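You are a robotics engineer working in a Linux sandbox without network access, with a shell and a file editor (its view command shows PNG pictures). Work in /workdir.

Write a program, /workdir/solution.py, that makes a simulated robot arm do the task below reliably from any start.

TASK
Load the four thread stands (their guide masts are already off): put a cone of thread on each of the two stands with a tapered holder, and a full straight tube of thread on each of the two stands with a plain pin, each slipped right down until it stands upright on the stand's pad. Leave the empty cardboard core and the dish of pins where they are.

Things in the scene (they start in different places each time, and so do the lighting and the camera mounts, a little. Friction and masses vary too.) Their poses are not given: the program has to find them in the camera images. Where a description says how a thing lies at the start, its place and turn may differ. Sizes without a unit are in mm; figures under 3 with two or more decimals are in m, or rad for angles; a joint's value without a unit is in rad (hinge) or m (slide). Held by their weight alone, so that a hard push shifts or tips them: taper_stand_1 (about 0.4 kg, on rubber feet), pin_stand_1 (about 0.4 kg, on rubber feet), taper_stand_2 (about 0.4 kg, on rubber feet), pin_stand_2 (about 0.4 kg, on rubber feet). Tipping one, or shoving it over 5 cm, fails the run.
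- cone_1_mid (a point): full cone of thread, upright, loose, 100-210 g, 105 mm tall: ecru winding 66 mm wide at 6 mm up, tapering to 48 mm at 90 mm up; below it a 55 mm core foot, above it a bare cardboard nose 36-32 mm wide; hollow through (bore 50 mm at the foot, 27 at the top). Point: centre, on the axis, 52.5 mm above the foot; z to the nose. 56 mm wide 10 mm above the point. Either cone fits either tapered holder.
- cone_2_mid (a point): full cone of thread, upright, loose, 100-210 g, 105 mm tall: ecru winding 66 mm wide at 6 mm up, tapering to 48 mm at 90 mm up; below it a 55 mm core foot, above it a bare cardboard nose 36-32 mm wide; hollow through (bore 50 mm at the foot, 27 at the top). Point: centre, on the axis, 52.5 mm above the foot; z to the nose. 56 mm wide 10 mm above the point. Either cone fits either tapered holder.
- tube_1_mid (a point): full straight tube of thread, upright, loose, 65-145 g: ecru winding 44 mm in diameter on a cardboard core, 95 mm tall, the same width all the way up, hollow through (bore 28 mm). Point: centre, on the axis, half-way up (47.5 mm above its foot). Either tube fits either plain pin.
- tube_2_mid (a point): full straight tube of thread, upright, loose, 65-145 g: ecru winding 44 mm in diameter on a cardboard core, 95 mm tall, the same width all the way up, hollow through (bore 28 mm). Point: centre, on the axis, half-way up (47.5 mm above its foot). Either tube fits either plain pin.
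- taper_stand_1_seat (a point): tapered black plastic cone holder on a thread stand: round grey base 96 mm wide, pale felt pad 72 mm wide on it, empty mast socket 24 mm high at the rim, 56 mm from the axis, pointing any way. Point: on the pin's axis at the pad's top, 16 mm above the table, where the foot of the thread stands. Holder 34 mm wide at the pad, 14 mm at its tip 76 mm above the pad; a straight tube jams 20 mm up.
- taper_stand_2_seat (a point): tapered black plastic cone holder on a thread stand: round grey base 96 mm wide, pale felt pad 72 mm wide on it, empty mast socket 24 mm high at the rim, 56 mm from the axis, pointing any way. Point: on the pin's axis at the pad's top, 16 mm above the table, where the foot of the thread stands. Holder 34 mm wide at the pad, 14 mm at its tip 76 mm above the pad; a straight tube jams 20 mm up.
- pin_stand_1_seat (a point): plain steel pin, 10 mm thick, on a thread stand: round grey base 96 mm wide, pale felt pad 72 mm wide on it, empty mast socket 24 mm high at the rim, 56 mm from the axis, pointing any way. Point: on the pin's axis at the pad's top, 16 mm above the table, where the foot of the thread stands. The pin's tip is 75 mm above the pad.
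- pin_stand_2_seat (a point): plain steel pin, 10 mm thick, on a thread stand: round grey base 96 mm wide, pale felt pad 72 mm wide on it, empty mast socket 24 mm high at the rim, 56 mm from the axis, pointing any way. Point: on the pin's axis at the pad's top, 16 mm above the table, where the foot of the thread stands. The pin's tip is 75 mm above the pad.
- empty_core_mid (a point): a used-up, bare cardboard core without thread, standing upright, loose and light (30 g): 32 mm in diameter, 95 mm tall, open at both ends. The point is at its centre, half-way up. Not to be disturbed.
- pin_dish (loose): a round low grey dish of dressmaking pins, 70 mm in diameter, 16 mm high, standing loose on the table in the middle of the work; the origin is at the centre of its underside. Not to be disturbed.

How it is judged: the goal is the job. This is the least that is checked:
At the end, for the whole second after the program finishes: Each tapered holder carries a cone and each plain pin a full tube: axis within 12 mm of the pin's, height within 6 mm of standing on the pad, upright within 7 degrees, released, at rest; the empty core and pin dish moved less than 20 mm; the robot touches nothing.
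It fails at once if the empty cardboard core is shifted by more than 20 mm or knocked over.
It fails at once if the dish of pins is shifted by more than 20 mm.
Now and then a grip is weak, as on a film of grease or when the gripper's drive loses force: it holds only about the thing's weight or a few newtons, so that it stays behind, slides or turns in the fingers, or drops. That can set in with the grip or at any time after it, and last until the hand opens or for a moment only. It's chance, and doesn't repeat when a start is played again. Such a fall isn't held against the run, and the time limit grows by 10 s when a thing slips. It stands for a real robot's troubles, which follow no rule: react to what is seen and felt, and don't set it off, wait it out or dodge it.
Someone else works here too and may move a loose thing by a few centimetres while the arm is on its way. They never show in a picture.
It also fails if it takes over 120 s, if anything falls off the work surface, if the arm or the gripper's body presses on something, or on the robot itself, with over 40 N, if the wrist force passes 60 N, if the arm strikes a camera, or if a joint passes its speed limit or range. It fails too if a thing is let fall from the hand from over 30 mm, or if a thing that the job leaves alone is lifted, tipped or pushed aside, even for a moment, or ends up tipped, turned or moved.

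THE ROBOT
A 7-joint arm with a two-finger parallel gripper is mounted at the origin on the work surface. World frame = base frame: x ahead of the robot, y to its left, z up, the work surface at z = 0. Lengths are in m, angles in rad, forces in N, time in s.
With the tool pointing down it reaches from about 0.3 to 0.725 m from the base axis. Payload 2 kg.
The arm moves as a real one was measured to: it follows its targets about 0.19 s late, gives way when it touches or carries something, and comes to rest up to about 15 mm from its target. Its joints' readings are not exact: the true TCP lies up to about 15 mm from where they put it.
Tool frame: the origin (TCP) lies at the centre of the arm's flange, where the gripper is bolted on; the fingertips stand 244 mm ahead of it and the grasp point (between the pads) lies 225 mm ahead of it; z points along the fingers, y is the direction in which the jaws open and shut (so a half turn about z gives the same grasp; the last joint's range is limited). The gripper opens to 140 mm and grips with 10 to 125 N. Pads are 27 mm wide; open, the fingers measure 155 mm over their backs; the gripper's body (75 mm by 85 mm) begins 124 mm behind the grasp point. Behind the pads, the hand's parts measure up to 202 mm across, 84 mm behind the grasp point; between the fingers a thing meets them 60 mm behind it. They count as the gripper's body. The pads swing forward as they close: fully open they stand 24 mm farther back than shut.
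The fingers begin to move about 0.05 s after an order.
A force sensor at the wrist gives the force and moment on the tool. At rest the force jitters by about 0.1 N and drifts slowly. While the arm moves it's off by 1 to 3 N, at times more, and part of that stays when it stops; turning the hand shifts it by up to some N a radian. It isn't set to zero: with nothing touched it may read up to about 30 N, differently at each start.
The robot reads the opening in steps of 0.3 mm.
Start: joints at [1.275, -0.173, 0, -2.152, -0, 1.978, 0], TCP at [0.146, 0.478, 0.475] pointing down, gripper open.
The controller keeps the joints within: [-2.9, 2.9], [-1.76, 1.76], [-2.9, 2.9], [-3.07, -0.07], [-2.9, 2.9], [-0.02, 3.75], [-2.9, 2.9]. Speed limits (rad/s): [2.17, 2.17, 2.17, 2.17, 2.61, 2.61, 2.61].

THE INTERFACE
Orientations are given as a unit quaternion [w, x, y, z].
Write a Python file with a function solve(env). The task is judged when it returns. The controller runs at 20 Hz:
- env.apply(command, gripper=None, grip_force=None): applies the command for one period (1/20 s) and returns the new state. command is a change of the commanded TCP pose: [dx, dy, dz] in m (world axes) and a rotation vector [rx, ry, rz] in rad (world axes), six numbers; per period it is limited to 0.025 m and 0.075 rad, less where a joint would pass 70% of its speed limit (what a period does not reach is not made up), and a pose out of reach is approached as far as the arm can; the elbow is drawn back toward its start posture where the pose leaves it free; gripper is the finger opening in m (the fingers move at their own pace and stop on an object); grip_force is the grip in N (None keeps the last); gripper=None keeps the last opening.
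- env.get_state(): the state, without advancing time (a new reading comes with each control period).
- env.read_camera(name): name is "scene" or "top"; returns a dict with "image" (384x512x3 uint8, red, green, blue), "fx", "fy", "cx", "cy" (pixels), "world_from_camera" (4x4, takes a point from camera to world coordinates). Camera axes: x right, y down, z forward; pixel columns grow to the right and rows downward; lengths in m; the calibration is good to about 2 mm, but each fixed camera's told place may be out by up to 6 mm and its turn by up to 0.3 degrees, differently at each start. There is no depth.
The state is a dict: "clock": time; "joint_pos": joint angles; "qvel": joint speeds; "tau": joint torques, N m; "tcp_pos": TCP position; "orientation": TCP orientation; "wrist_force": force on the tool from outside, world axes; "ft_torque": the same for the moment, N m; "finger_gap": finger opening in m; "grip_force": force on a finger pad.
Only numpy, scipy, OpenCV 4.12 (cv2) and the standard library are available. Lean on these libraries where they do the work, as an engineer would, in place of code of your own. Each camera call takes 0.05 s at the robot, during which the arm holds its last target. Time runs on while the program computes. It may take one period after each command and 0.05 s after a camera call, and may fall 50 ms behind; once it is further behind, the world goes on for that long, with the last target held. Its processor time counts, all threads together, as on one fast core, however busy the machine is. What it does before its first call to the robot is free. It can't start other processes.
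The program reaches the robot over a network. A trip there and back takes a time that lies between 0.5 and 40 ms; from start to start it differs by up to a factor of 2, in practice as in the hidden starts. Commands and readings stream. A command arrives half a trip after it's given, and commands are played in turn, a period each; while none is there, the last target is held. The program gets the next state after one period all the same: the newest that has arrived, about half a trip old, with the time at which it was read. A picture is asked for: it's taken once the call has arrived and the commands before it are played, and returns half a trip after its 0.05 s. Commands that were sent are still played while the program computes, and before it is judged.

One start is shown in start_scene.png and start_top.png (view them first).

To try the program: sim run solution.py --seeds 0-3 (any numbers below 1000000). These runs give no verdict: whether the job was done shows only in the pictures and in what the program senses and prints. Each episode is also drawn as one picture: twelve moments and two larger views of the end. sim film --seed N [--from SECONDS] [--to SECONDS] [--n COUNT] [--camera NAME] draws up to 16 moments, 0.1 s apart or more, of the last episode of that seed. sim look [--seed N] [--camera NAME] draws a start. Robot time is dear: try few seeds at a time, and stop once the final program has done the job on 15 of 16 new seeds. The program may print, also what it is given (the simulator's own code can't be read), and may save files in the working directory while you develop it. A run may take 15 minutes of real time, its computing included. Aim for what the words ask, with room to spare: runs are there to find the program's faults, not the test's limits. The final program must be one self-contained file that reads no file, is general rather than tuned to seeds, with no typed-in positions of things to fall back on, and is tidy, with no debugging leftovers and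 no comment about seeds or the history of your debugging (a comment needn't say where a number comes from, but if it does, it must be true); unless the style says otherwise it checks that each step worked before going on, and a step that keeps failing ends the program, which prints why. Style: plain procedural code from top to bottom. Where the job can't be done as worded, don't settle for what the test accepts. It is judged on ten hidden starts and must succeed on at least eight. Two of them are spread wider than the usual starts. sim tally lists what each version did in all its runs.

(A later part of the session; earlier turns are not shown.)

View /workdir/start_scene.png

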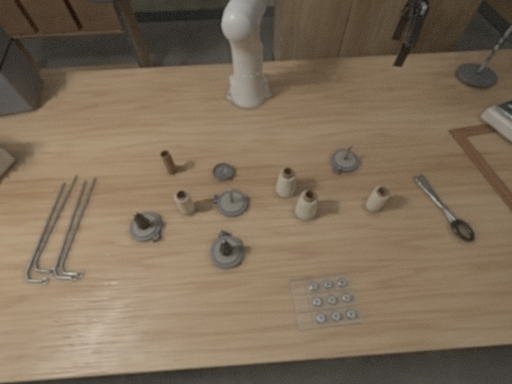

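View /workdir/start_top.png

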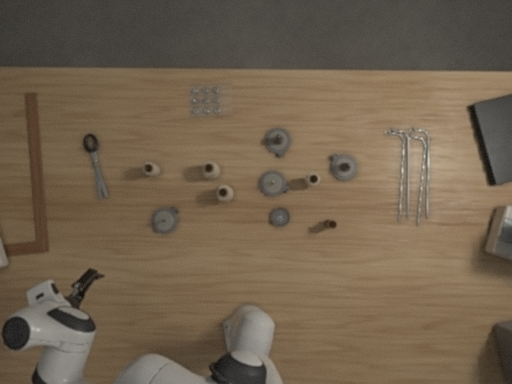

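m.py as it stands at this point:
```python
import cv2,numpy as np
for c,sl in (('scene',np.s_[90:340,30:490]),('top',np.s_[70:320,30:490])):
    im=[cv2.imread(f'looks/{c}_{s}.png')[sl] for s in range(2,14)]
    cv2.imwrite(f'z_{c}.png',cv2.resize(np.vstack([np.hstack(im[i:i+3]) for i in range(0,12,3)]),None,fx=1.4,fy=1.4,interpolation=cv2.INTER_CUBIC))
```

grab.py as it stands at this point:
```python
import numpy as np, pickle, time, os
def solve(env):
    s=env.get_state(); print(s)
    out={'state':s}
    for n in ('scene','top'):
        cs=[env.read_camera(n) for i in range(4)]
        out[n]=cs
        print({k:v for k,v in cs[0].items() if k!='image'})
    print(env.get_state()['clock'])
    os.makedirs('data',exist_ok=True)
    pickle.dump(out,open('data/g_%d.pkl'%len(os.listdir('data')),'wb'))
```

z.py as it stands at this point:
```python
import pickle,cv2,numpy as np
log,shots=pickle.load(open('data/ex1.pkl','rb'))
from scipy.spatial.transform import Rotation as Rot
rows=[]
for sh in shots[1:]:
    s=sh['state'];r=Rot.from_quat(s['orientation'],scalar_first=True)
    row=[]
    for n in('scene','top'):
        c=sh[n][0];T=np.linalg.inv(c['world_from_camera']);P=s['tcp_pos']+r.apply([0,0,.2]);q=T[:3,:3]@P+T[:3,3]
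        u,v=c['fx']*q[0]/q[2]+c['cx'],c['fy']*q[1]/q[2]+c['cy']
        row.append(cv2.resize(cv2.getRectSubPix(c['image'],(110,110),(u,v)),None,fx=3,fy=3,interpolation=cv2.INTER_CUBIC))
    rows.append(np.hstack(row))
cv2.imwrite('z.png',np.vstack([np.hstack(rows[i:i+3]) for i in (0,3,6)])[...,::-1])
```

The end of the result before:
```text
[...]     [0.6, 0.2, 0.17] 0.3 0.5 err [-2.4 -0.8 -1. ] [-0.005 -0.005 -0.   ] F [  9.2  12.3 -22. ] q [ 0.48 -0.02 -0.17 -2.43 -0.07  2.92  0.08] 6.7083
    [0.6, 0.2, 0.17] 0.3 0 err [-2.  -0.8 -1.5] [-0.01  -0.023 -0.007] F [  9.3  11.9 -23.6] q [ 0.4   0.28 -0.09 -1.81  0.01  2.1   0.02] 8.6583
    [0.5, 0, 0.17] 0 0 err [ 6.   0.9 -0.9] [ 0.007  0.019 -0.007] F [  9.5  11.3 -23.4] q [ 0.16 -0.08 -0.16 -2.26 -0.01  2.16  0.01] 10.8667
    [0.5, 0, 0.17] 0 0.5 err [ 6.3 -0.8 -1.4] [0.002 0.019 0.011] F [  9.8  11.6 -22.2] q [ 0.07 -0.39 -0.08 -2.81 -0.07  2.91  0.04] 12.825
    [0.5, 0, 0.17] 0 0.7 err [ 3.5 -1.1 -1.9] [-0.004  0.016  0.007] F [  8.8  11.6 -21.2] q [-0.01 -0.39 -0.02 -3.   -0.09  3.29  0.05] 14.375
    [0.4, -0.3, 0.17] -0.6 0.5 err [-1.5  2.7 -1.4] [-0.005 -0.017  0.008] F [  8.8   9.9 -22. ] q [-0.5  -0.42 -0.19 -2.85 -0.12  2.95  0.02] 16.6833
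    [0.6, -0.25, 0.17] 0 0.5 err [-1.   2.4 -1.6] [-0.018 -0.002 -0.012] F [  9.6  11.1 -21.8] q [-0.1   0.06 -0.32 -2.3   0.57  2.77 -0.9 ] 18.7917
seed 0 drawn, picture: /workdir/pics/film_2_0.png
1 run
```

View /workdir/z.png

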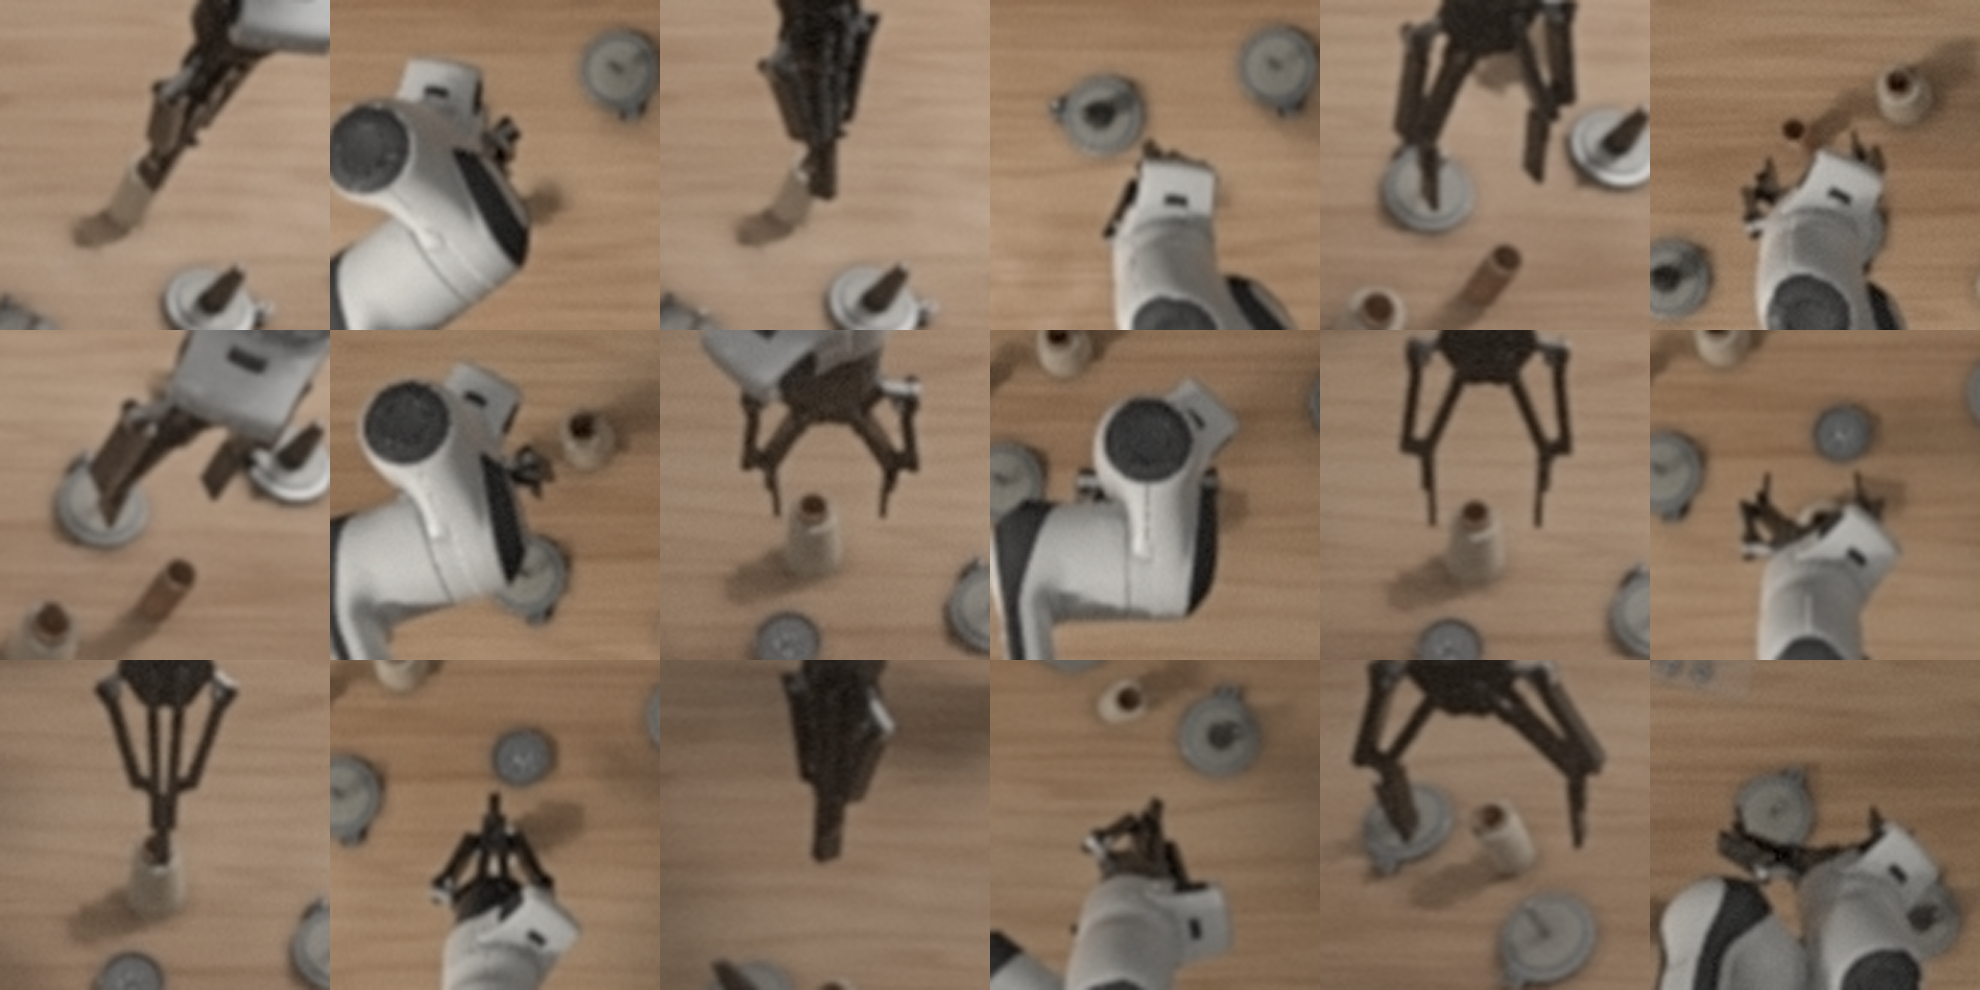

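```bash
cd /workdir; cat > m.py <<'E'
import cv2,numpy as np
from scipy import ndimage as ni
rows=[]
for s in (3,4,6,7,8,9,11,12):
  row=[]
  for c,sl in (('scene',np.s_[120:290,80:440]),('top',np.s_[100:270,80:440])):
    im=cv2.imread(f'looks/{c}_{s}.png').astype(np.float32)
    im=cv2.GaussianBlur(im,(0,0),.7)
    L=np.log(im+4)
    ch=(L[...,2]-L[...,0])
    bg=cv2.medianBlur(np.clip(ch*300+50,0,255).astype(np.uint8),61)/300-50/300
    if c=='scene':print(s,bg[sl].min(),bg[sl].max())
    row.append(np.clip(128+(ch-bg)[sl]*400,0,255))
  rows.append(np.hstack(row))
cv2.imwrite('z.png',cv2.resize(np.vstack([np.hstack(rows[i:i+2]) for i in range(0,8,2)]),None,fx=1.4,fy=1.4,interpolation=cv2.INTER_CUBIC))
import pickle
log,shots=pickle.load(open('data/ex1.pkl','rb'))
for p,q,s in log[:52]: print(round(s['clock'],3),np.round(p*1e3),np.round((s['tcp_pos']-p)*1e3,1),np.round(s['wrist_force'],2))
E
python3 m.py
```

View /workdir/z.png

```text
3 0.2733333333333333 0.42000000000000004
4 0.29666666666666663 0.45000000000000007
6 0.2833333333333333 0.42333333333333334
7 0.32666666666666666 0.44666666666666666
8 0.2566666666666667 0.41666666666666674
9 0.27 0.41000000000000003
11 0.2833333333333333 0.4766666666666667
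12 0.29000000000000004 0.41666666666666674
0.342 [147. 478. 476.] [-0.8  0.5  0.2] [  7.14  13.93 -23.21]
0.392 [149. 476. 475.] [-3.1  2.   0.9] [  7.24  13.99 -23.4 ]
0.442 [153. 474. 474.] [-6.7  4.4  2. ] [  6.91  13.84 -23.7 ]
0.492 [158. 471. 472.] [-11.4   7.6   3.5] [  6.9   14.28 -23.8 ]
0.542 [164. 467. 471.] [-16.7  11.3   5.3] [  6.23  14.22 -24.26]
0.592 [171. 462. 468.] [-22.   15.4   7.3] [  5.29  14.87 -24.17]
0.642 [180. 456. 466.] [-27.   19.5   9.2] [  5.96  15.63 -22.85]
0.692 [189. 450. 463.] [-31.4  23.4  10.7] [  5.    15.25 -23.33]
0.742 [199. 444. 460.] [-35.1  27.1  11.8] [  4.38  14.05 -23.48]
0.792 [210. 437. 457.] [-38.1  30.3  12.6] [  5.56  15.28 -24.17]
0.842 [221. 430. 454.] [-40.4  33.2  13.2] [  6.38  13.66 -23.22]
0.892 [233. 422. 450.] [-42.1  35.7  13.6] [  6.11  13.5  -24.94]
0.942 [245. 414. 447.] [-43.4  37.6  13.9] [  6.23  12.97 -24.61]
0.992 [257. 406. 443.] [-44.2  38.9  14.2] [  7.14  15.08 -24.28]
1.042 [270. 397. 439.] [-44.8  39.8  14.4] [  7.88  15.35 -22.64]
1.092 [283. 389. 435.] [-45.1  40.1  14.6] [  7.24  14.29 -23.48]
1.142 [296. 381. 432.] [-45.3  40.   14.7] [  8.14  15.12 -23.28]
1.192 [309. 373. 428.] [-45.2  39.4  14.9] [  8.49  13.94 -23.83]
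1.242 [321. 364. 424.] [-45.1  38.3  15.3] [  6.91  15.13 -23.93]
1.292 [333. 356. 421.] [-44.9  36.5  15.7] [  6.59  13.06 -23.75]
1.342 [345. 349. 417.] [-44.5  34.4  16.3] [  7.43  14.48 -25.75]
1.392 [356. 341. 414.] [-44.   32.   16.9] [  8.45  14.96 -24.18]
1.442 [367. 334. 411.] [-43.   29.5  17.3] [  8.82  11.59 -23.77]
1.492 [377. 328. 408.] [-41.6  26.9  17.4] [  9.32  14.24 -23.2 ]
1.542 [386. 322. 405.] [-39.8  24.4  17.1] [  8.28  14.8  -23.28]
1.592 [395. 316. 402.] [-37.7  21.6  16.3] [  8.48  14.6  -22.42]
1.642 [402. 312. 400.] [-35.3  18.5  14.8] [ 10.06  13.28 -20.9 ]
1.692 [408. 308. 398.] [-32.5  15.1  12.9] [  9.14  12.28 -24.37]
1.742 [413. 304. 397.] [-29.4  11.6  10.8] [  9.81  13.29 -23.6 ]
1.792 [417. 302. 396.] [-25.6   8.1   8.6] [  7.96  13.22 -24.49]
1.842 [419. 301. 395.] [-21.2   4.5   6.6] [  9.62  12.57 -24.19]
1.892 [420. 300. 395.] [-16.1   0.8   4.6] [ 10.82  12.7  -23.61]
1.942 [420. 300. 395.] [-11.1  -2.3   2.9] [ 10.95  12.47 -24.18]
1.992 [420. 300. 395.] [-7.3 -4.6  1.6] [  9.94  13.11 -23.75]
2.042 [420. 300. 395.] [-4.4 -5.9  0.6] [ 10.23  12.92 -24.22]
2.092 [420. 300. 395.] [-2.6 -6.6  0.1] [  9.41  12.71 -24.18]
2.142 [420. 300. 395.] [-1.6 -6.7 -0.2] [  9.05  13.29 -24.04]
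2.192 [420. 300. 395.] [-1.3 -6.3 -0.3] [  8.83  13.03 -24.19]
2.242 [420. 300. 395.] [-1.3 -5.7 -0.2] [  8.85  13.   -23.72]
2.292 [420. 300. 395.] [-1.6 -5.1 -0. ] [  8.65  13.72 -23.7 ]
2.342 [420. 300. 395.] [-1.9 -4.5  0.1] [  8.91  13.59 -23.77]
2.392 [420. 300. 395.] [-2.2 -4.1  0.3] [  8.65  13.09 -24.29]
2.442 [420. 300. 395.] [-2.4 -3.8  0.3] [  8.55  13.45 -23.97]
2.492 [420. 300. 395.] [-2.4 -3.7  0.4] [  8.6   13.04 -24.08]
2.542 [420. 300. 395.] [-2.4 -3.7  0.4] [  8.4   13.08 -23.88]
2.592 [420. 300. 395.] [-2.4 -3.8  0.4] [  8.69  13.16 -23.93]
2.642 [420. 300. 395.] [-2.3 -3.9  0.4] [  8.89  13.18 -24.06]
2.692 [420. 300. 395.] [-2.2 -4.   0.5] [  8.86  13.16 -23.88]
3.05 [419. 299. 395.] [-1.2 -3.6  0.9] [  9.02  13.01 -23.85]
3.1 [417. 298. 394.] [ 1.3 -1.9  1.6] [  9.02  13.22 -23.81]
3.15 [413. 295. 393.] [5.2 0.8 2.9] [  9.    12.94 -24.24]
3.2 [408. 291. 391.] [10.6  4.5  4.7] [  8.39  12.44 -23.85]
[ WARN:0@0.610] global loadsave.cpp:1063 imwrite_ Unsupported depth image for selected encoder is fallbacked to CV_8U.
```

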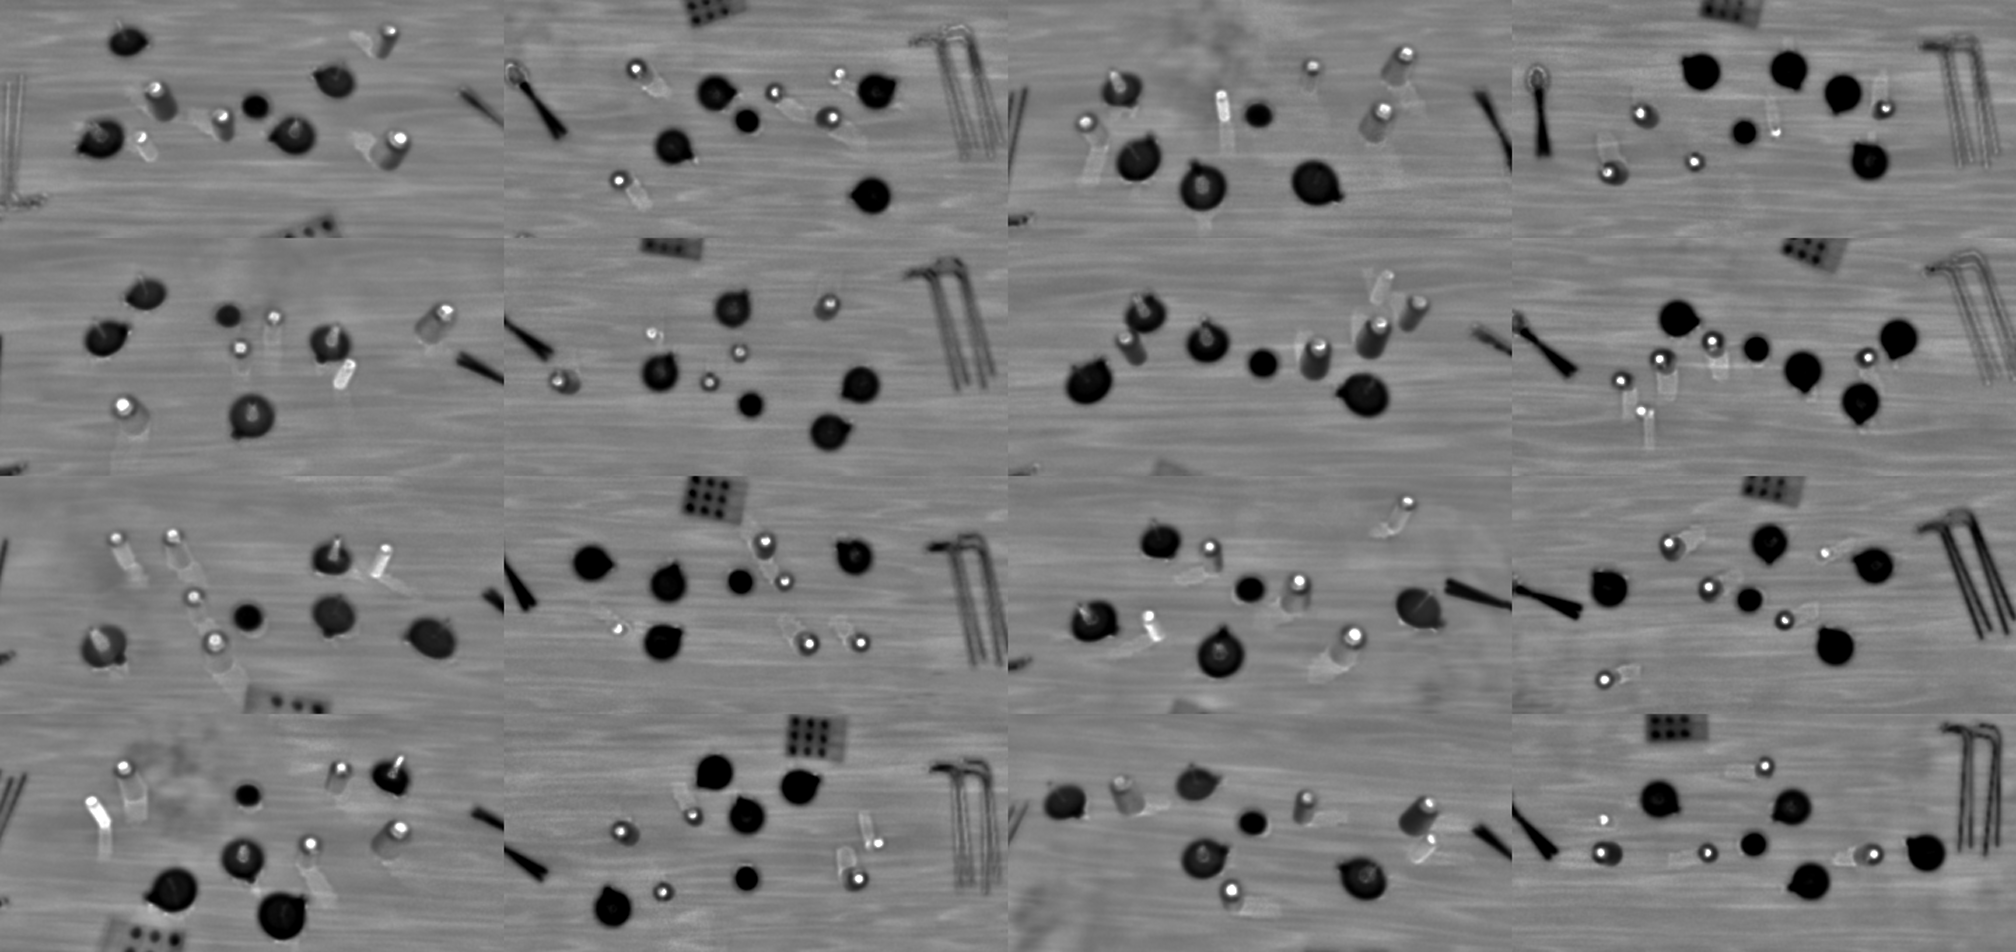

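```bash
cd /workdir; sed -i 's/; print(s)//; /print(/d; s/range(4)/range(2)/' grab.py; sim run grab.py --seeds 3-12 | grep -c ran; ls data
cat > z.py <<'E'
import pickle,cv2,numpy as np
d=pickle.load(open('data/g_0.pkl','rb'))
a=np.mean([c['image'] for c in d['scene']],0).astype(np.uint8)
cr=[a[175:225,130:190],a[165:215,355:405],a[225:275,275:325],a[205:255,155:210],a[170:220,105:160],a[130:180,330:380]]
cv2.imwrite('z.png',np.vstack([np.hstack([cv2.resize(c[:50,:50],None,fx=12,fy=12,interpolation=cv2.INTER_LANCZOS4) for c in cr[i:i+3]]) for i in (0,3)])[...,::-1])
E
python3 z.py
```

View /workdir/z.png

```text
10
ex1.pkl
g_0.pkl
g_10.pkl
g_11.pkl
g_2.pkl
g_3.pkl
g_4.pkl
g_5.pkl
g_6.pkl
g_7.pkl
g_8.pkl
g_9.pkl
```

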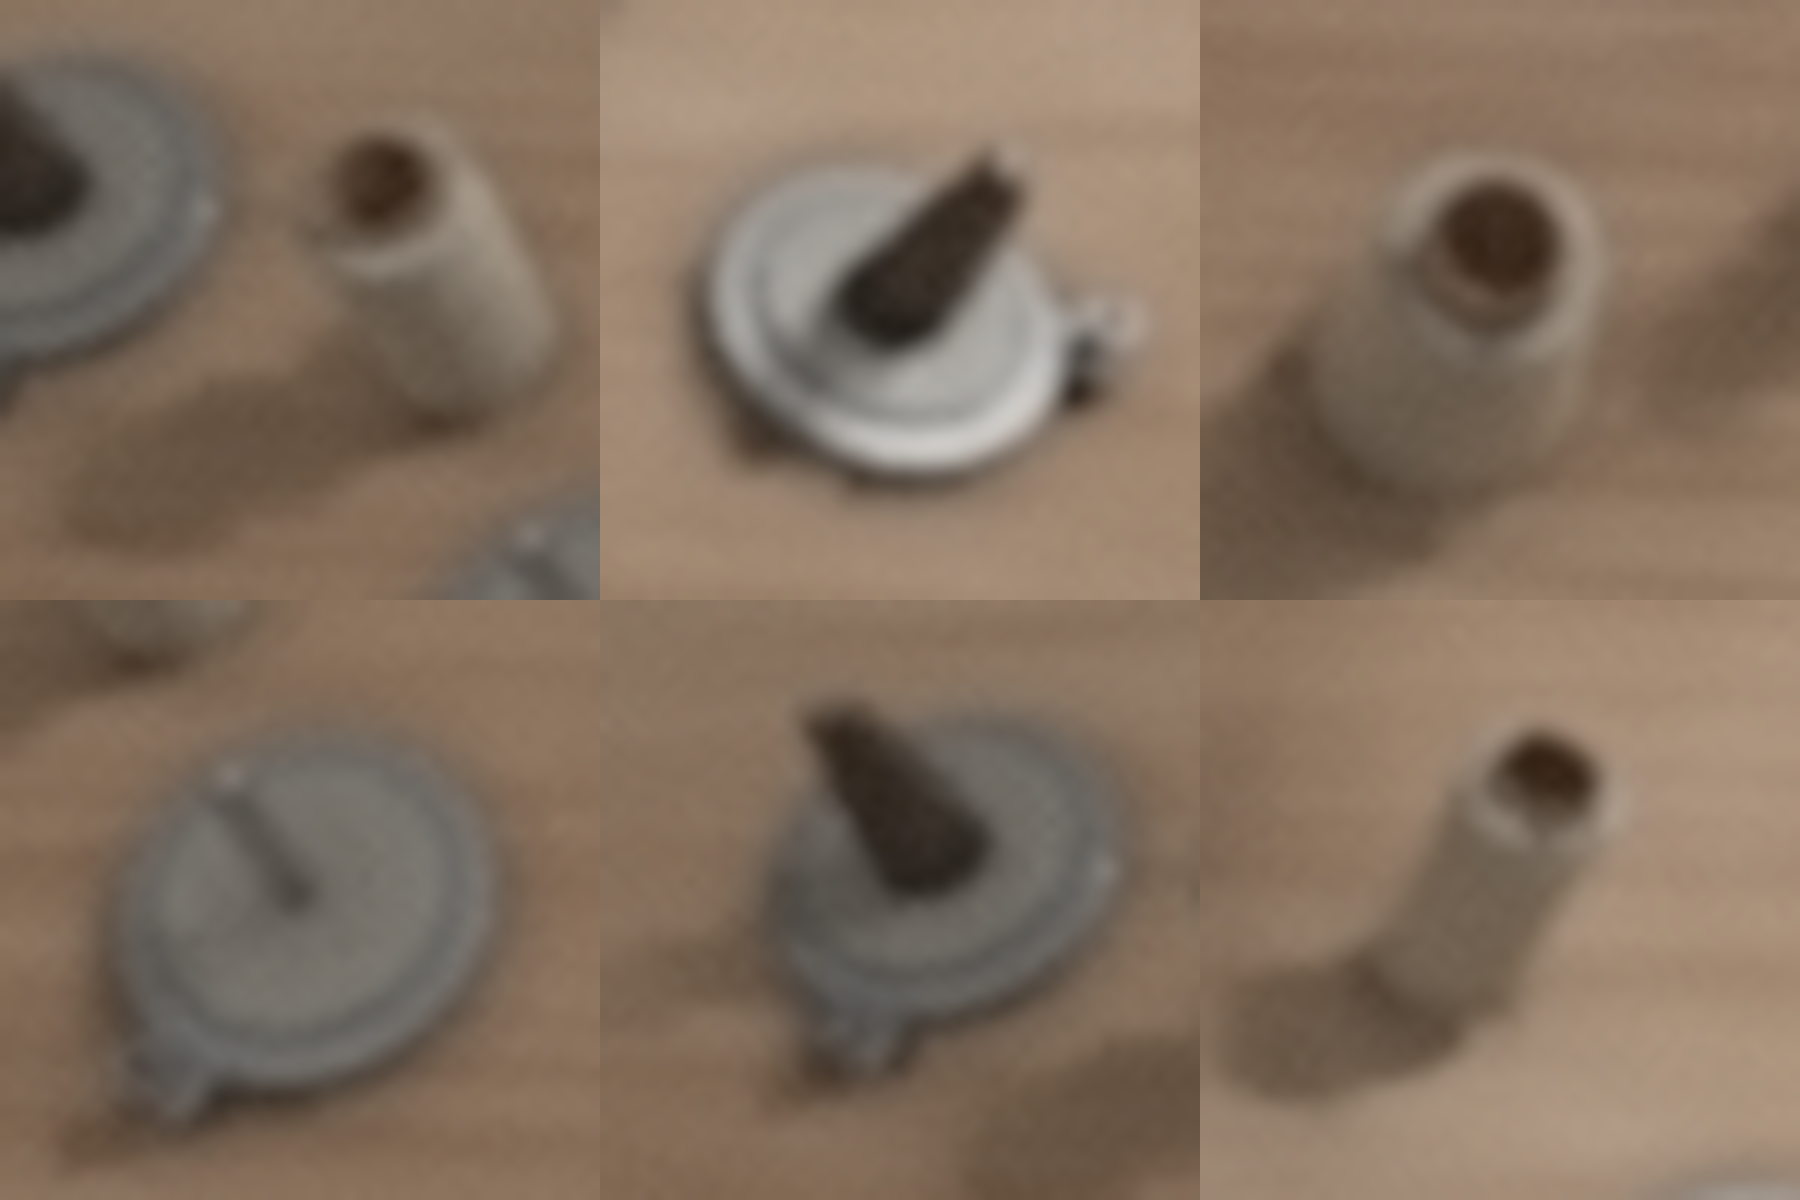

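```bash
cd /workdir; cat > vis.py <<'E'
import cv2
import numpy as np
from scipy import ndimage
from scipy.optimize import least_squares, linear_sum_assignment
from scipy.spatial.transform import Rotation as Rot

UP = np.array([0.0, 0.0, 1.0])
PAD_Z = 0.016
HEIGHT = {"cone": 0.105, "tube": 0.095, "core": 0.095, "taper": 0.092, "pin": 0.091, "dish": 0.016}
RADIUS = {"cone": 0.033, "tube": 0.022, "core": 0.016, "taper": 0.048, "pin": 0.048, "dish": 0.035}
BLUR = 0.8
CW = 4.0
# Each part is the hull of rings (height, radius) in mm; later parts cover earlier ones.
BASE = [[(3, 48), (13, 48)], [(13, 48)], [(16, 36)]]
PROFILE = {
    "cone": [[(6, 33), (90, 24)], [(90, 24)], [(90, 18), (105, 16)], [(105, 13.5)]],
    "tube": [[(4, 22), (91, 22)], [(91, 22)], [(91, 16), (95, 16)], [(95, 14)]],
    "core": [[(0, 16), (95, 16)], [(95, 14)]],
    "taper": BASE + [[(16, 17), (92, 7)]],
    "pin": BASE + [[(16, 5), (91, 5)]],
    "dish": [[(0, 35), (16, 35)], [(16, 32)]],
}
CIRCLE = np.array([[np.cos(a), np.sin(a), 0.0] for a in np.arange(20) * np.pi / 10]) * 1.008


def make_view(shots, fix):
    shot = shots[0]
    rgb = np.mean([s["image"] for s in shots], axis=0, dtype=np.float32)
    grey = rgb.mean(axis=2)
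    warmth = rgb[..., 0] - rgb[..., 2]
    small = np.clip(400 * warmth / (grey + 1), 0, 255).astype(np.uint8)[::4, ::4]
    wood = cv2.resize(cv2.medianBlur(np.ascontiguousarray(small), 21).astype(np.float32) / 400, grey.shape[::-1])
    view = {"grey": grey, "tint": warmth - wood * grey, "told": shot["world_from_camera"],
            "f": np.array([shot["fx"], shot["fy"]]), "c": np.array([shot["cx"], shot["cy"]])}
    return corrected(view, fix)


def corrected(view, fix):
    told = view["told"]
    return dict(view, at=told[:3, 3] + fix[:3], axes=Rot.from_rotvec(fix[3:]).as_matrix() @ told[:3, :3])


def project(view, points):
    local = (points - view["at"]) @ view["axes"]
    return local[..., :2] / local[..., 2:] * view["f"] + view["c"]


def unproject(view, pixel, z):
    ray = view["axes"] @ np.append((pixel - view["c"]) / view["f"], 1.0)
    return view["at"] + ray * (z - view["at"][2]) / ray[2]


def rings(profile, foot, axes=np.eye(3)):
    return np.vstack([CIRCLE * r + UP * z for z, r in profile]) / 1000 @ axes.T + foot


def shape(kind, foot, axes=np.eye(3)):
    return [rings(part, foot, axes) for part in PROFILE[kind]]


def stand_shape(kind, foot, socket):
    parts = shape(kind, foot)
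    out = np.array([np.cos(socket), np.sin(socket), 0.0])
    lug = np.vstack([rings([(3, 10), (13, 10)], foot + 0.045 * out), rings([(3, 9), (24, 9)], foot + 0.056 * out)])
    return parts[:2] + [lug] + parts[2:]


def coverage(view, part, pixels):
    hull = cv2.convexHull(project(view, part).astype(np.float32))[:, 0]
    edge = np.roll(hull, -1, axis=0) - hull
    normal = edge[:, ::-1] * np.float32([1, -1]) / (np.hypot(edge[:, 0], edge[:, 1])[:, None] + 1e-9)
    outside = (normal @ pixels.T - (normal * hull).sum(axis=1)[:, None]).max(axis=0)
    return np.clip(0.5 - outside, 0, 1)


def patch(view, parts, hidden=(), margin=4):
    corners = project(view, np.vstack(parts))
    size = np.array(view["grey"].shape[::-1])
    low = np.clip(corners.min(axis=0).astype(int) - margin - 2, 0, size - 8)
    high = np.clip(corners.max(axis=0).astype(int) + margin + 4, low + 8, size)
    v, u = np.mgrid[low[1]:high[1], low[0]:high[0]]
    pixels = np.c_[u.ravel(), v.ravel()].astype(np.float32)

    def grown(group, by):
        mask = np.zeros(u.shape, np.uint8)
        for part in group:
            cv2.fillConvexPoly(mask, cv2.convexHull(np.round(project(view, part) - low).astype(np.int32)), 1)
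        return cv2.dilate(mask, cv2.getStructuringElement(cv2.MORPH_ELLIPSE, (2 * by + 1,) * 2)) > 0

    used = (grown(parts, margin) & ~grown(hidden, 2)).ravel()
    spot = (pixels[used] - (low + high) / 2) / (high - low)
    data = np.c_[view["grey"][v, u].ravel(), CW * view["tint"][v, u].ravel()][used]
    return {"view": view, "size": u.shape, "pixels": pixels, "used": used, "data": data.astype(float),
            "ramp": np.c_[np.ones(len(spot)), spot]}


def misfit(crop, parts, weight=1.0):
    free = np.ones(len(crop["pixels"]), np.float32)
    layers = []
    for part in parts[::-1]:
        cover = coverage(crop["view"], part, crop["pixels"])
        layers.append(np.minimum(cover, free))
        free = free - layers[-1]
    stack = np.stack(layers + [free], axis=1).reshape(*crop["size"], -1)
    stack = cv2.GaussianBlur(stack, (5, 5), BLUR).reshape(len(free), -1)[crop["used"]]
    basis = (stack[:, :, None] * crop["ramp"][:, None, :]).reshape(len(stack), -1)
    ridge = np.diag(np.tile([1e-3, 0.03, 0.03], stack.shape[1]))
    weighted = basis * weight
    colours = np.linalg.solve(weighted.T @ basis + ridge, weighted.T @ crop["data"])
    return crop["data"] - basis @ colours


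def fit(view, model, start, steps, hidden=(), rounds=6, margin=4):
    x = np.array(start, float)
    crop = patch(view, model(x), hidden, margin)
    weight = 1.0
    for _ in range(rounds):
        error = misfit(crop, model(x), weight)
        weight = 1 / (1 + (error ** 2).sum(axis=1, keepdims=True) / 20.0 ** 2)
        error = misfit(crop, model(x), weight)
        slope = np.array([((misfit(crop, model(x + d), weight) - error) * weight ** 0.5).ravel() for d in np.diag(steps)])
        move = -np.linalg.solve(slope @ slope.T + np.eye(len(x)), slope @ (error * weight ** 0.5).ravel())
        x += np.clip(1.3 * move, -8, 8) * steps
        if np.abs(move).max() < 0.2:
            break
    return x, np.sqrt((error ** 2).mean())


def peaks(score, count, apart):
    score = score.copy()
    found = []
    for _ in range(count):
        v, u = np.unravel_index(score.argmax(), score.shape)
        found.append((np.array([u, v], float), score[v, u]))
        cv2.circle(score, (int(u), int(v)), int(apart), -1e9, -1)
    return found


def disc_mean(image, outer, inner=0.0):
    n = int(outer) + 1
    r = np.hypot(*np.mgrid[-n:n + 1, -n:n + 1])
    kernel = (np.clip(outer + 0.5 - r, 0, 1) - (np.clip(inner + 0.5 - r, 0, 1) if inner else 0)).astype(np.float32)
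    return cv2.filter2D(image, -1, kernel / kernel.sum())


def work_area(view):
    turn = np.linspace(-1.15, 1.15, 16)
    arc = np.c_[np.cos(turn), np.sin(turn), np.zeros(16)]
    mask = np.zeros(view["grey"].shape, np.uint8)
    cv2.fillPoly(mask, [project(view, np.vstack([0.78 * arc, 0.26 * arc[::-1]])).astype(np.int32)], 1)
    return mask > 0


def detect(top):
    scale = top["f"][0] / top["at"][2]
    area = work_area(top)
    hue = top["tint"] / (top["grey"] + 5)
    greyness = np.clip(-hue, 0, 0.25)
    things = []
    stand_score = disc_mean(greyness, 0.046 * scale, 0.022 * scale) - disc_mean(greyness, 0.062 * scale, 0.052 * scale)
    dish_score = disc_mean(greyness, 0.033 * scale) - disc_mean(greyness, 0.048 * scale, 0.039 * scale)
    for pixel, score in peaks(np.where(area, stand_score, -1), 4, 0.09 * scale):
        things.append({"kind": "stand", "pos": unproject(top, pixel, 0.012) * [1, 1, 0], "score": score})
        cv2.circle(dish_score, pixel.astype(int), int(0.075 * scale), -1, -1)
    pixel, score = peaks(np.where(area, dish_score, -1), 1, 1)[0]
    things.append({"kind": "dish", "pos": unproject(top, pixel, 0.012) * [1, 1, 0], "score": score})
    dark = 1 - disc_mean(top["grey"], 0.011 * scale) / disc_mean(top["grey"], 0.028 * scale, 0.018 * scale)
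    bore_score = dark + 2 * np.minimum(disc_mean(hue, 0.011 * scale), 0.1)
    for pixel, score in peaks(np.where(area, bore_score, -1), 6, 0.05 * scale):
        things.append({"kind": "spool", "pos": unproject(top, pixel, 0.1) * [1, 1, 0], "score": score})
    return things
E
cat > t1.py <<'E'
from vis import *
import pickle,glob
for f in sorted(glob.glob('data/g_*.pkl')):
    d=pickle.load(open(f,'rb'))
    top=make_view(d['top'][:2],np.zeros(6))
    th=detect(top)
    print(f,np.round([t['score'] for t in th],2), np.round([t['pos'][:2] for t in th[:-1]],2).min(0),np.round([t['pos'][:2] for t in th[:-1]],2).max(0))
    P=np.array([t['pos'] for t in th[:-1]]);D=np.linalg.norm(P[:,None]-P,axis=2)+np.eye(10);print('  min',D.min(1).round(3), np.linalg.norm(P,axis=1).min().round(2),np.linalg.norm(P,axis=1).max().round(2))
E
python3 t1.py
```

```text
data/g_0.pkl [0.21 0.2  0.19 0.19 0.22 0.95 0.9  0.9  0.85 0.81 0.46] [ 0.35 -0.41] [0.69 0.4 ]
  min [0.106 0.116 0.144 0.129 0.112 0.112 0.144 0.132 0.106 0.116] 0.47 0.7
data/g_10.pkl [0.21 0.2  0.2  0.19 0.21 0.98 0.94 0.94 0.93 0.8  0.49] [ 0.41 -0.48] [0.69 0.35]
  min [0.16  0.16  0.118 0.138 0.122 0.16  0.118 0.122 0.08  0.08 ] 0.44 0.69
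data/g_11.pkl [0.22 0.21 0.21 0.19 0.2  0.99 0.87 0.85 0.84 0.84 0.4 ] [ 0.33 -0.34] [0.69 0.35]
  min [0.137 0.162 0.137 0.152 0.167 0.1   0.1   0.137 0.183 0.152] 0.4 0.7
data/g_2.pkl [0.22 0.2  0.2  0.18 0.21 0.98 0.9  0.87 0.86 0.85 0.4 ] [ 0.35 -0.38] [0.71 0.32]
  min [0.131 0.192 0.103 0.114 0.114 0.206 0.119 0.103 0.18  0.192] 0.44 0.71
data/g_3.pkl [0.22 0.21 0.21 0.18 0.2  1.   0.98 0.94 0.92 0.77 0.37] [ 0.39 -0.34] [0.67 0.35]
  min [0.189 0.108 0.158 0.133 0.079 0.166 0.146 0.166 0.108 0.079] 0.44 0.68
data/g_4.pkl [0.2  0.2  0.2  0.19 0.19 0.99 0.98 0.91 0.9  0.86 0.42] [ 0.32 -0.34] [0.63 0.31]
  min [0.111 0.228 0.115 0.147 0.095 0.147 0.198 0.095 0.11  0.11 ] 0.46 0.69
data/g_5.pkl [0.21 0.2  0.2  0.2  0.21 0.81 0.79 0.78 0.78 0.72 0.2 ] [ 0.34 -0.33] [0.67 0.43]
  min [0.148 0.093 0.148 0.12  0.119 0.107 0.24  0.107 0.221 0.093] 0.41 0.71
data/g_6.pkl [0.22 0.21 0.2  0.2  0.22 1.   0.99 0.95 0.94 0.85 0.48] [ 0.38 -0.38] [0.63 0.32]
  min [0.119 0.115 0.108 0.134 0.11  0.109 0.11  0.108 0.092 0.092] 0.47 0.7
data/g_7.pkl [0.21 0.19 0.19 0.18 0.19 1.   0.97 0.95 0.9  0.81 0.38] [ 0.4  -0.32] [0.66 0.37]
  min [0.105 0.195 0.207 0.154 0.106 0.125 0.125 0.112 0.106 0.105] 0.44 0.71
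data/g_8.pkl [0.2  0.19 0.19 0.19 0.21 0.96 0.96 0.94 0.87 0.73 0.4 ] [ 0.33 -0.34] [0.68 0.36]
  min [0.144 0.202 0.149 0.143 0.104 0.15  0.104 0.235 0.109 0.143] 0.46 0.7
data/g_9.pkl [0.21 0.2  0.2  0.19 0.21 0.9  0.82 0.82 0.8  0.64 0.31] [ 0.4  -0.34] [0.67 0.32]
  min [0.148 0.142 0.138 0.116 0.115 0.138 0.138 0.198 0.142 0.115] 0.45 0.69
```

```bash
cd /workdir; cat > t2.py <<'E'
from vis import *
import vis,pickle,glob,time,sys
def P(x): return np.array([x[0],x[1],0.])
def socket_angle(top,pos):
    a=np.arange(36)*np.pi/18
    uv=project(top,pos+np.c_[.057*np.cos(a),.057*np.sin(a),.015+0*a])
    return a[ndimage.gaussian_filter1d(ndimage.map_coordinates(top['tint']/top['grey'],uv.T[::-1],order=1),1,mode='wrap').argmin()]
def sh(t,kind=None,x=None):
    kind=kind or t['kind']; p=t['pos'] if x is None else P(x)
    return stand_shape(kind,p,t['socket'] if x is None or len(x)<3 else x[2]) if 'socket' in t else shape(kind,p)
def run(f,verbose=True):
    d=pickle.load(open(f,'rb'));t0=time.time()
    top=make_view(d['top'][:2],np.zeros(6));sc=make_view(d['scene'][:2],np.zeros(6))
    th=detect(top)[:10]
    for t in th:
        if t['kind']=='stand':
            t['socket']=socket_angle(top,t['pos']);t['kinds']=['taper','pin']
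        elif t['kind']=='spool':t['kinds']=['cone','tube','core']
        else:t['kinds']=['dish']
        t['kind']=t['kinds'][0]
    for t in th:
        x0=list(t['pos'][:2])+([t['socket']] if 'socket' in t else [])
        x,_=fit(top,lambda x:sh(t,x=x),x0,[5e-4,5e-4,.02][:len(x0)])
        t['pos']=P(x)
        if 'socket' in t:t['socket']=x[2]
    # coarse offset
    offs=[]
    for t in th[:4]:
        x,_=fit(sc,lambda x:sh(t,x=x),t['pos'][:2],[7e-4,7e-4],margin=7,rounds=8);offs.append(P(x)-t['pos'])
    off=np.median(offs,0)
    for t in th:
        t['cost']=[];t['xs']=[]
        hid=[p for o in th if o is not t for p in sh(o,x=(o['pos']+off)[:2])]
        crops=[patch(top,sh(t)),patch(sc,sh(t,x=(t['pos']+off)[:2]),hid)]
        for k in t['kinds']:
            xt,_=fit(top,lambda x:sh(t,k,x),t['pos'][:2],[5e-4,5e-4])
            xs,_=fit(sc,lambda x:sh(t,k,x),(t['pos']+off)[:2],[5e-4,5e-4],hid)
            t['xs'].append((xt,xs))
            t['cost'].append([np.sqrt((misfit(c,sh(t,k,x))**2).mean()) for c,x in zip(crops,(xt,xs))])
        i=np.log(t['cost']).sum(1).argmin();t['kind']=t['kinds'][i];t['x']=t['xs'][i]
    zs=[.012 if t['kind'] in('taper','pin','dish') else HEIGHT[t['kind']]-.01 for t in th]
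    px=[[project(v,np.r_[t['x'][i],z]) for t,z in zip(th,zs)] for i,v in enumerate((top,sc))]
    def res(fx):
        a,b=corrected(top,fx[:6]),corrected(sc,fx[6:])
        return np.r_[np.ravel([(unproject(a,p,z)-unproject(b,q,z))[:2] for p,q,z in zip(*px,zs)])/.001,fx/np.tile([.003]*3+[.003]*3,2)]
    r=least_squares(res,np.zeros(12),x_scale=1e-3)
    if verbose:
      print(f,round(time.time()-t0,2),np.round(off*1e3,1),np.round(r.x*1e3,1))
      for t,e in zip(th,r.fun[:20].reshape(-1,2)):print('  ',t['kind'],np.round(e,1),np.round(t['cost'],1).tolist())
    return th,r.fun[:20].reshape(-1,2),top,sc
if __name__=='__main__':
  E=[]
  for f in sorted(glob.glob('data/g_*.pkl')):
    th,e,_,_=run(f);E+=[(t['kind'],x) for t,x in zip(th,e)]
  for k in HEIGHT:
    e=np.array([x for kk,x in E if kk==k]);print(k,len(e),e.mean(0).round(2),e.std(0).round(2))
E
OMP_NUM_THREADS=1 python3 t2.py
```

```text
data/g_0.pkl 1.43 [-3.8 -2.   0. ] [-1.7  0.5  0.4 -0.9  4.1  0.6  1.7 -0.5 -0.2  2.4  0.8 -0.4]
   pin [-0.6  1.8] [[8.0, 8.1], [8.1, 7.4]]
   pin [ 2.2 -0. ] [[9.6, 10.9], [9.3, 9.3]]
   taper [ 1.3 -2.5] [[13.5, 17.4], [19.6, 28.8]]
   taper [1.3 0.7] [[8.7, 8.7], [14.1, 13.7]]
   dish [-1.9 -1.4] [[12.6, 9.9]]
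   cone [-1.5 -2.1] [[8.5, 9.7], [15.1, 12.6], [26.1, 16.6]]
   cone [-2.3  1.6] [[12.2, 11.2], [13.7, 11.1], [16.4, 13.2]]
   cone [ 1.7 -1.3] [[11.6, 9.4], [20.3, 12.8], [26.7, 15.8]]
   tube [-0.3  0.4] [[12.8, 12.4], [8.7, 8.8], [14.6, 11.5]]
   core [0.4 2.7] [[10.3, 13.3], [10.5, 11.2], [10.3, 9.3]]
data/g_10.pkl 0.87 [ 2.  -1.8  0. ] [ 0.7 -1.  -0.8 -1.2  0.1  0.7 -0.7  1.   2.5 -0.2  0.1 -1.2]
   pin [-0.4 -0.4] [[12.1, 11.4], [10.8, 10.4]]
   pin [ 0.6 -1. ] [[8.9, 8.3], [9.1, 7.2]]
   taper [1.5 0.2] [[10.3, 12.4], [14.6, 18.5]]
   taper [1.6 0.3] [[9.2, 10.6], [13.7, 16.8]]
   dish [-1.2 -0.4] [[13.5, 13.0]]
   cone [0.7 0.9] [[10.6, 10.4], [13.7, 13.4], [22.9, 18.2]]
   tube [-2.2  0.2] [[9.1, 12.3], [9.1, 11.4], [15.1, 16.3]]
   tube [-1.3 -0.1] [[9.0, 11.9], [8.7, 9.4], [16.2, 13.1]]
   cone [0.1 0.2] [[10.6, 8.5], [20.3, 20.6], [31.2, 28.6]]
   tube [0.6 0.2] [[6.7, 9.0], [6.9, 8.6], [8.0, 8.5]]
data/g_11.pkl 0.96 [ 4.7 -0.9  0. ] [ 1.1 -0.6 -1.3 -0.1 -1.8  0.2 -1.1  0.6  3.3 -0.3 -1.1 -0.5]
   pin [-0.3 -0. ] [[9.1, 11.4], [9.0, 10.8]]
   pin [-0.8  0.9] [[9.9, 12.3], [10.2, 11.6]]
   taper [ 0.9 -0.6] [[10.7, 12.0], [13.8, 20.0]]
   taper [ 0.4 -0.7] [[8.2, 11.1], [12.6, 15.0]]
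   dish [ 0.  -0.3] [[17.8, 15.4]]
   cone [1.6 1. ] [[12.7, 14.4], [15.8, 17.7], [23.8, 18.9]]
   core [ 0.2 -2.3] [[12.4, 24.0], [12.9, 21.1], [13.6, 14.8]]
   cone [-4.8 -1.2] [[9.3, 10.6], [9.0, 11.2], [14.0, 14.2]]
   cone [2.5 1.4] [[9.5, 8.5], [11.9, 14.1], [18.1, 16.3]]
   tube [0.1 1.8] [[7.5, 8.3], [6.6, 8.8], [11.9, 12.6]]
data/g_2.pkl 0.79 [ 1.5 -2.9  0. ] [ 2.1 -0.5  0.7 -0.5  0.1  2.  -2.1  0.5  1.6  1.4 -2.8 -2.3]
   pin [ 0.9 -0.8] [[8.6, 10.0], [8.7, 8.7]]
   taper [-0.1  0.3] [[8.2, 10.3], [12.4, 14.8]]
   pin [0.9 0. ] [[8.3, 10.2], [8.5, 9.0]]
   taper [1.5 0.3] [[9.2, 11.0], [12.0, 16.0]]
   dish [-0.4 -0.2] [[11.4, 10.3]]
   cone [ 0.5 -1.2] [[11.5, 11.9], [13.2, 14.0], [16.7, 15.3]]
   cone [ 1.8 -2.6] [[8.4, 7.9], [18.6, 14.1], [25.2, 18.8]]
   core [0.7 1.4] [[11.1, 18.4], [11.2, 14.2], [11.7, 11.5]]
   cone [-3.7  1.8] [[9.3, 12.7], [10.4, 13.2], [13.6, 16.0]]
   tube [-2.2  1.1] [[9.3, 10.6], [8.4, 9.0], [10.7, 10.7]]
data/g_3.pkl 0.78 [2.6 0.9 0. ] [ 0.2  0.3  0.9 -0.4 -0.8  3.7 -0.2 -0.3 -2.4 -2.6  0.6 -3.6]
   pin [-0.7 -1. ] [[6.9, 7.5], [6.9, 6.8]]
   pin [-0.3  0.8] [[9.2, 10.3], [9.0, 9.2]]
   taper [0.  0.7] [[9.3, 11.7], [13.6, 18.5]]
   taper [ 0.9 -0. ] [[12.2, 12.9], [16.5, 20.1]]
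   dish [-0.3 -0.1] [[11.5, 9.3]]
   cone [3.1 0.7] [[8.1, 7.1], [13.0, 9.7], [19.4, 12.4]]
   cone [-6.8  0.2] [[7.3, 7.2], [8.1, 6.9], [13.1, 9.1]]
   cone [ 3.1 -0.4] [[9.7, 9.5], [17.7, 13.1], [25.9, 16.7]]
   tube [0.6 0.2] [[13.2, 10.9], [11.3, 9.6], [16.3, 13.5]]
   core [ 0.3 -1.1] [[9.5, 16.9], [9.8, 13.5], [10.0, 9.4]]
data/g_4.pkl 0.76 [-0.4  5.8  0. ] [-1.   1.5 -1.   2.2  1.   1.7  1.  -1.5  1.1  1.3  2.7 -0.9]
   taper [ 1.1 -0.7] [[10.4, 11.2], [14.4, 16.7]]
   pin [-0.4  0.6] [[7.5, 8.4], [7.5, 7.9]]
   taper [1.2 0.6] [[11.1, 12.0], [13.9, 17.7]]
   pin [0.4 0.8] [[8.9, 9.5], [8.9, 8.6]]
   dish [-2.5 -2.2] [[11.4, 12.3]]
   tube [-0.   1.4] [[8.9, 11.6], [10.1, 10.1], [13.8, 12.4]]
   cone [ 0.1 -1.1] [[11.5, 11.1], [12.9, 15.0], [18.4, 22.2]]
   tube [-1.   0.9] [[9.2, 16.3], [10.0, 11.6], [14.0, 14.2]]
   cone [-0.1 -0.3] [[8.4, 11.5], [13.6, 13.5], [20.7, 21.9]]
   tube [ 1.3 -0.1] [[8.3, 9.6], [8.7, 7.4], [8.2, 8.6]]
data/g_5.pkl 0.86 [5.  4.8 0. ] [ 0.1 -0.  -0.9  1.1 -0.9 -0.2 -0.1  0.   0.4 -3.4  2.8  0.2]
   pin [0.1 1. ] [[8.0, 10.9], [7.9, 9.8]]
   taper [ 0.1 -0.4] [[9.8, 12.4], [13.3, 20.7]]
   pin [-0.2  0.2] [[8.2, 10.5], [8.4, 9.1]]
   taper [-0.5  0.4] [[6.3, 8.0], [8.9, 12.6]]
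   dish [-1.1 -2.3] [[9.7, 9.3]]
   tube [-1.6  0.7] [[7.6, 9.3], [7.8, 7.9], [14.0, 10.0]]
   cone [ 2.  -0.5] [[7.7, 9.0], [15.3, 12.4], [19.4, 15.0]]
   tube [-1.2 -0.3] [[5.9, 8.9], [6.4, 7.7], [9.7, 10.4]]
   cone [2.6 0.1] [[7.4, 8.2], [11.1, 11.5], [17.2, 13.3]]
   core [0.  1.2] [[9.0, 14.1], [9.2, 10.3], [9.5, 8.8]]
data/g_6.pkl 0.8 [-4.3  3.6  0. ] [-0.6  1.1 -0.1  0.7  0.8 -2.2  0.6 -1.1 -1.7 -0.1 -0.6  2.8]
   pin [0.5 0.8] [[10.1, 9.3], [9.6, 8.6]]
   pin [-0.3 -1. ] [[8.4, 8.3], [8.1, 7.6]]
   taper [-0.1  0.3] [[10.3, 8.0], [14.1, 15.1]]
   taper [1.5 0.5] [[10.2, 8.8], [14.0, 16.5]]
   dish [-2.5  0.5] [[13.1, 11.2]]
   cone [ 1.  -0.6] [[11.7, 12.0], [16.7, 17.2], [22.4, 27.2]]
   cone [ 1.  -0.3] [[12.6, 12.7], [16.0, 17.0], [21.3, 29.2]]
   tube [0.2 0.7] [[9.6, 17.2], [9.1, 9.3], [14.3, 13.7]]
   tube [0.3 1.7] [[9.9, 12.5], [10.3, 8.7], [14.1, 11.7]]
   tube [-1.6 -2.8] [[12.7, 9.2], [12.4, 7.9], [11.8, 8.3]]
data/g_7.pkl 0.77 [5.9 0.4 0. ] [-0.9 -0.6 -4.2 -0.2 -3.1  1.2  0.9  0.6  5.2 -4.6  1.6 -1.5]
   taper [-0.7 -1.5] [[9.9, 11.2], [12.5, 15.4]]
   pin [-1.  -0.6] [[7.7, 8.4], [7.8, 7.6]]
   taper [0.8 2. ] [[9.7, 14.3], [14.4, 22.7]]
   pin [-0.5 -1.3] [[8.0, 9.3], [8.1, 8.8]]
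   dish [-2.3 -0.6] [[12.5, 12.2]]
   cone [ 2.  -0.2] [[10.2, 10.1], [13.5, 12.3], [20.3, 14.4]]
   cone [ 1.3 -4.4] [[9.0, 14.8], [10.3, 13.3], [15.6, 16.3]]
   cone [0.6 1. ] [[11.3, 9.9], [17.3, 11.8], [22.8, 14.6]]
   cone [-5.5  0.1] [[9.5, 10.9], [10.5, 12.0], [14.2, 14.8]]
   tube [5.4 5.5] [[7.3, 12.4], [7.4, 8.5], [7.7, 8.3]]
data/g_8.pkl 0.82 [-2.1  0.7  0. ] [-1.6  1.  -0.7  1.3  3.6  0.5  1.6 -1.   1.7  3.7  1.   0. ]
   taper [-3.2 -0. ] [[10.8, 15.5], [15.3, 18.6]]
   pin [ 3.  -1.1] [[10.8, 21.3], [10.4, 15.4]]
   pin [1.  1.3] [[8.5, 10.8], [8.6, 9.7]]
   taper [-0.1 -0.8] [[8.6, 12.3], [13.6, 20.3]]
   dish [ 1.1 -0.3] [[12.3, 13.4]]
   cone [ 1. -0.] [[11.5, 14.4], [17.2, 17.0], [24.3, 24.5]]
   cone [-2.2  0.3] [[10.1, 14.3], [17.3, 17.3], [25.4, 21.2]]
   cone [-2.9  0.5] [[11.9, 14.2], [13.6, 13.9], [18.7, 16.7]]
   tube [0.8 0.3] [[8.1, 13.3], [8.6, 11.3], [19.0, 13.8]]
   core [ 1.6 -0.2] [[7.0, 15.1], [7.0, 13.2], [8.1, 11.0]]
data/g_9.pkl 0.74 [2.3 2.  0. ] [-0.   0.9  0.1  0.1  0.2  0.8  0.  -0.9  0.1 -1.1  3.1 -0.4]
   taper [1.4 0.5] [[7.9, 8.4], [11.0, 15.1]]
   pin [ 1.1 -0.3] [[6.4, 10.9], [6.4, 9.1]]
   pin [-0.5  1.1] [[8.5, 9.2], [8.4, 8.3]]
   taper [-0.3  0.9] [[8.7, 10.9], [11.8, 17.7]]
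   dish [-0.9  0.8] [[12.3, 10.9]]
   cone [ 1.6 -0.4] [[9.1, 7.8], [16.6, 13.0], [24.5, 18.0]]
   cone [ 2.2 -1.3] [[8.7, 8.1], [15.0, 12.9], [22.5, 18.5]]
   tube [-1.  -0.7] [[8.3, 7.9], [7.5, 6.3], [12.1, 9.2]]
   tube [-1.1 -0.4] [[7.9, 9.7], [7.5, 9.4], [12.6, 15.7]]
   core [-2.5 -0.3] [[5.2, 10.0], [5.5, 8.2], [6.1, 6.1]]
cone 29 [ 0.02 -0.28] [2.61 1.28]
tube 19 [-0.22  0.56] [1.67 1.52]
core 7 [0.1  0.19] [1.15 1.55]
taper 22 [0.47 0.02] [1.08 0.89]
pin 22 [0.21 0.08] [0.97 0.89]
dish 11 [-1.09 -0.59] [1.1  0.93]
```

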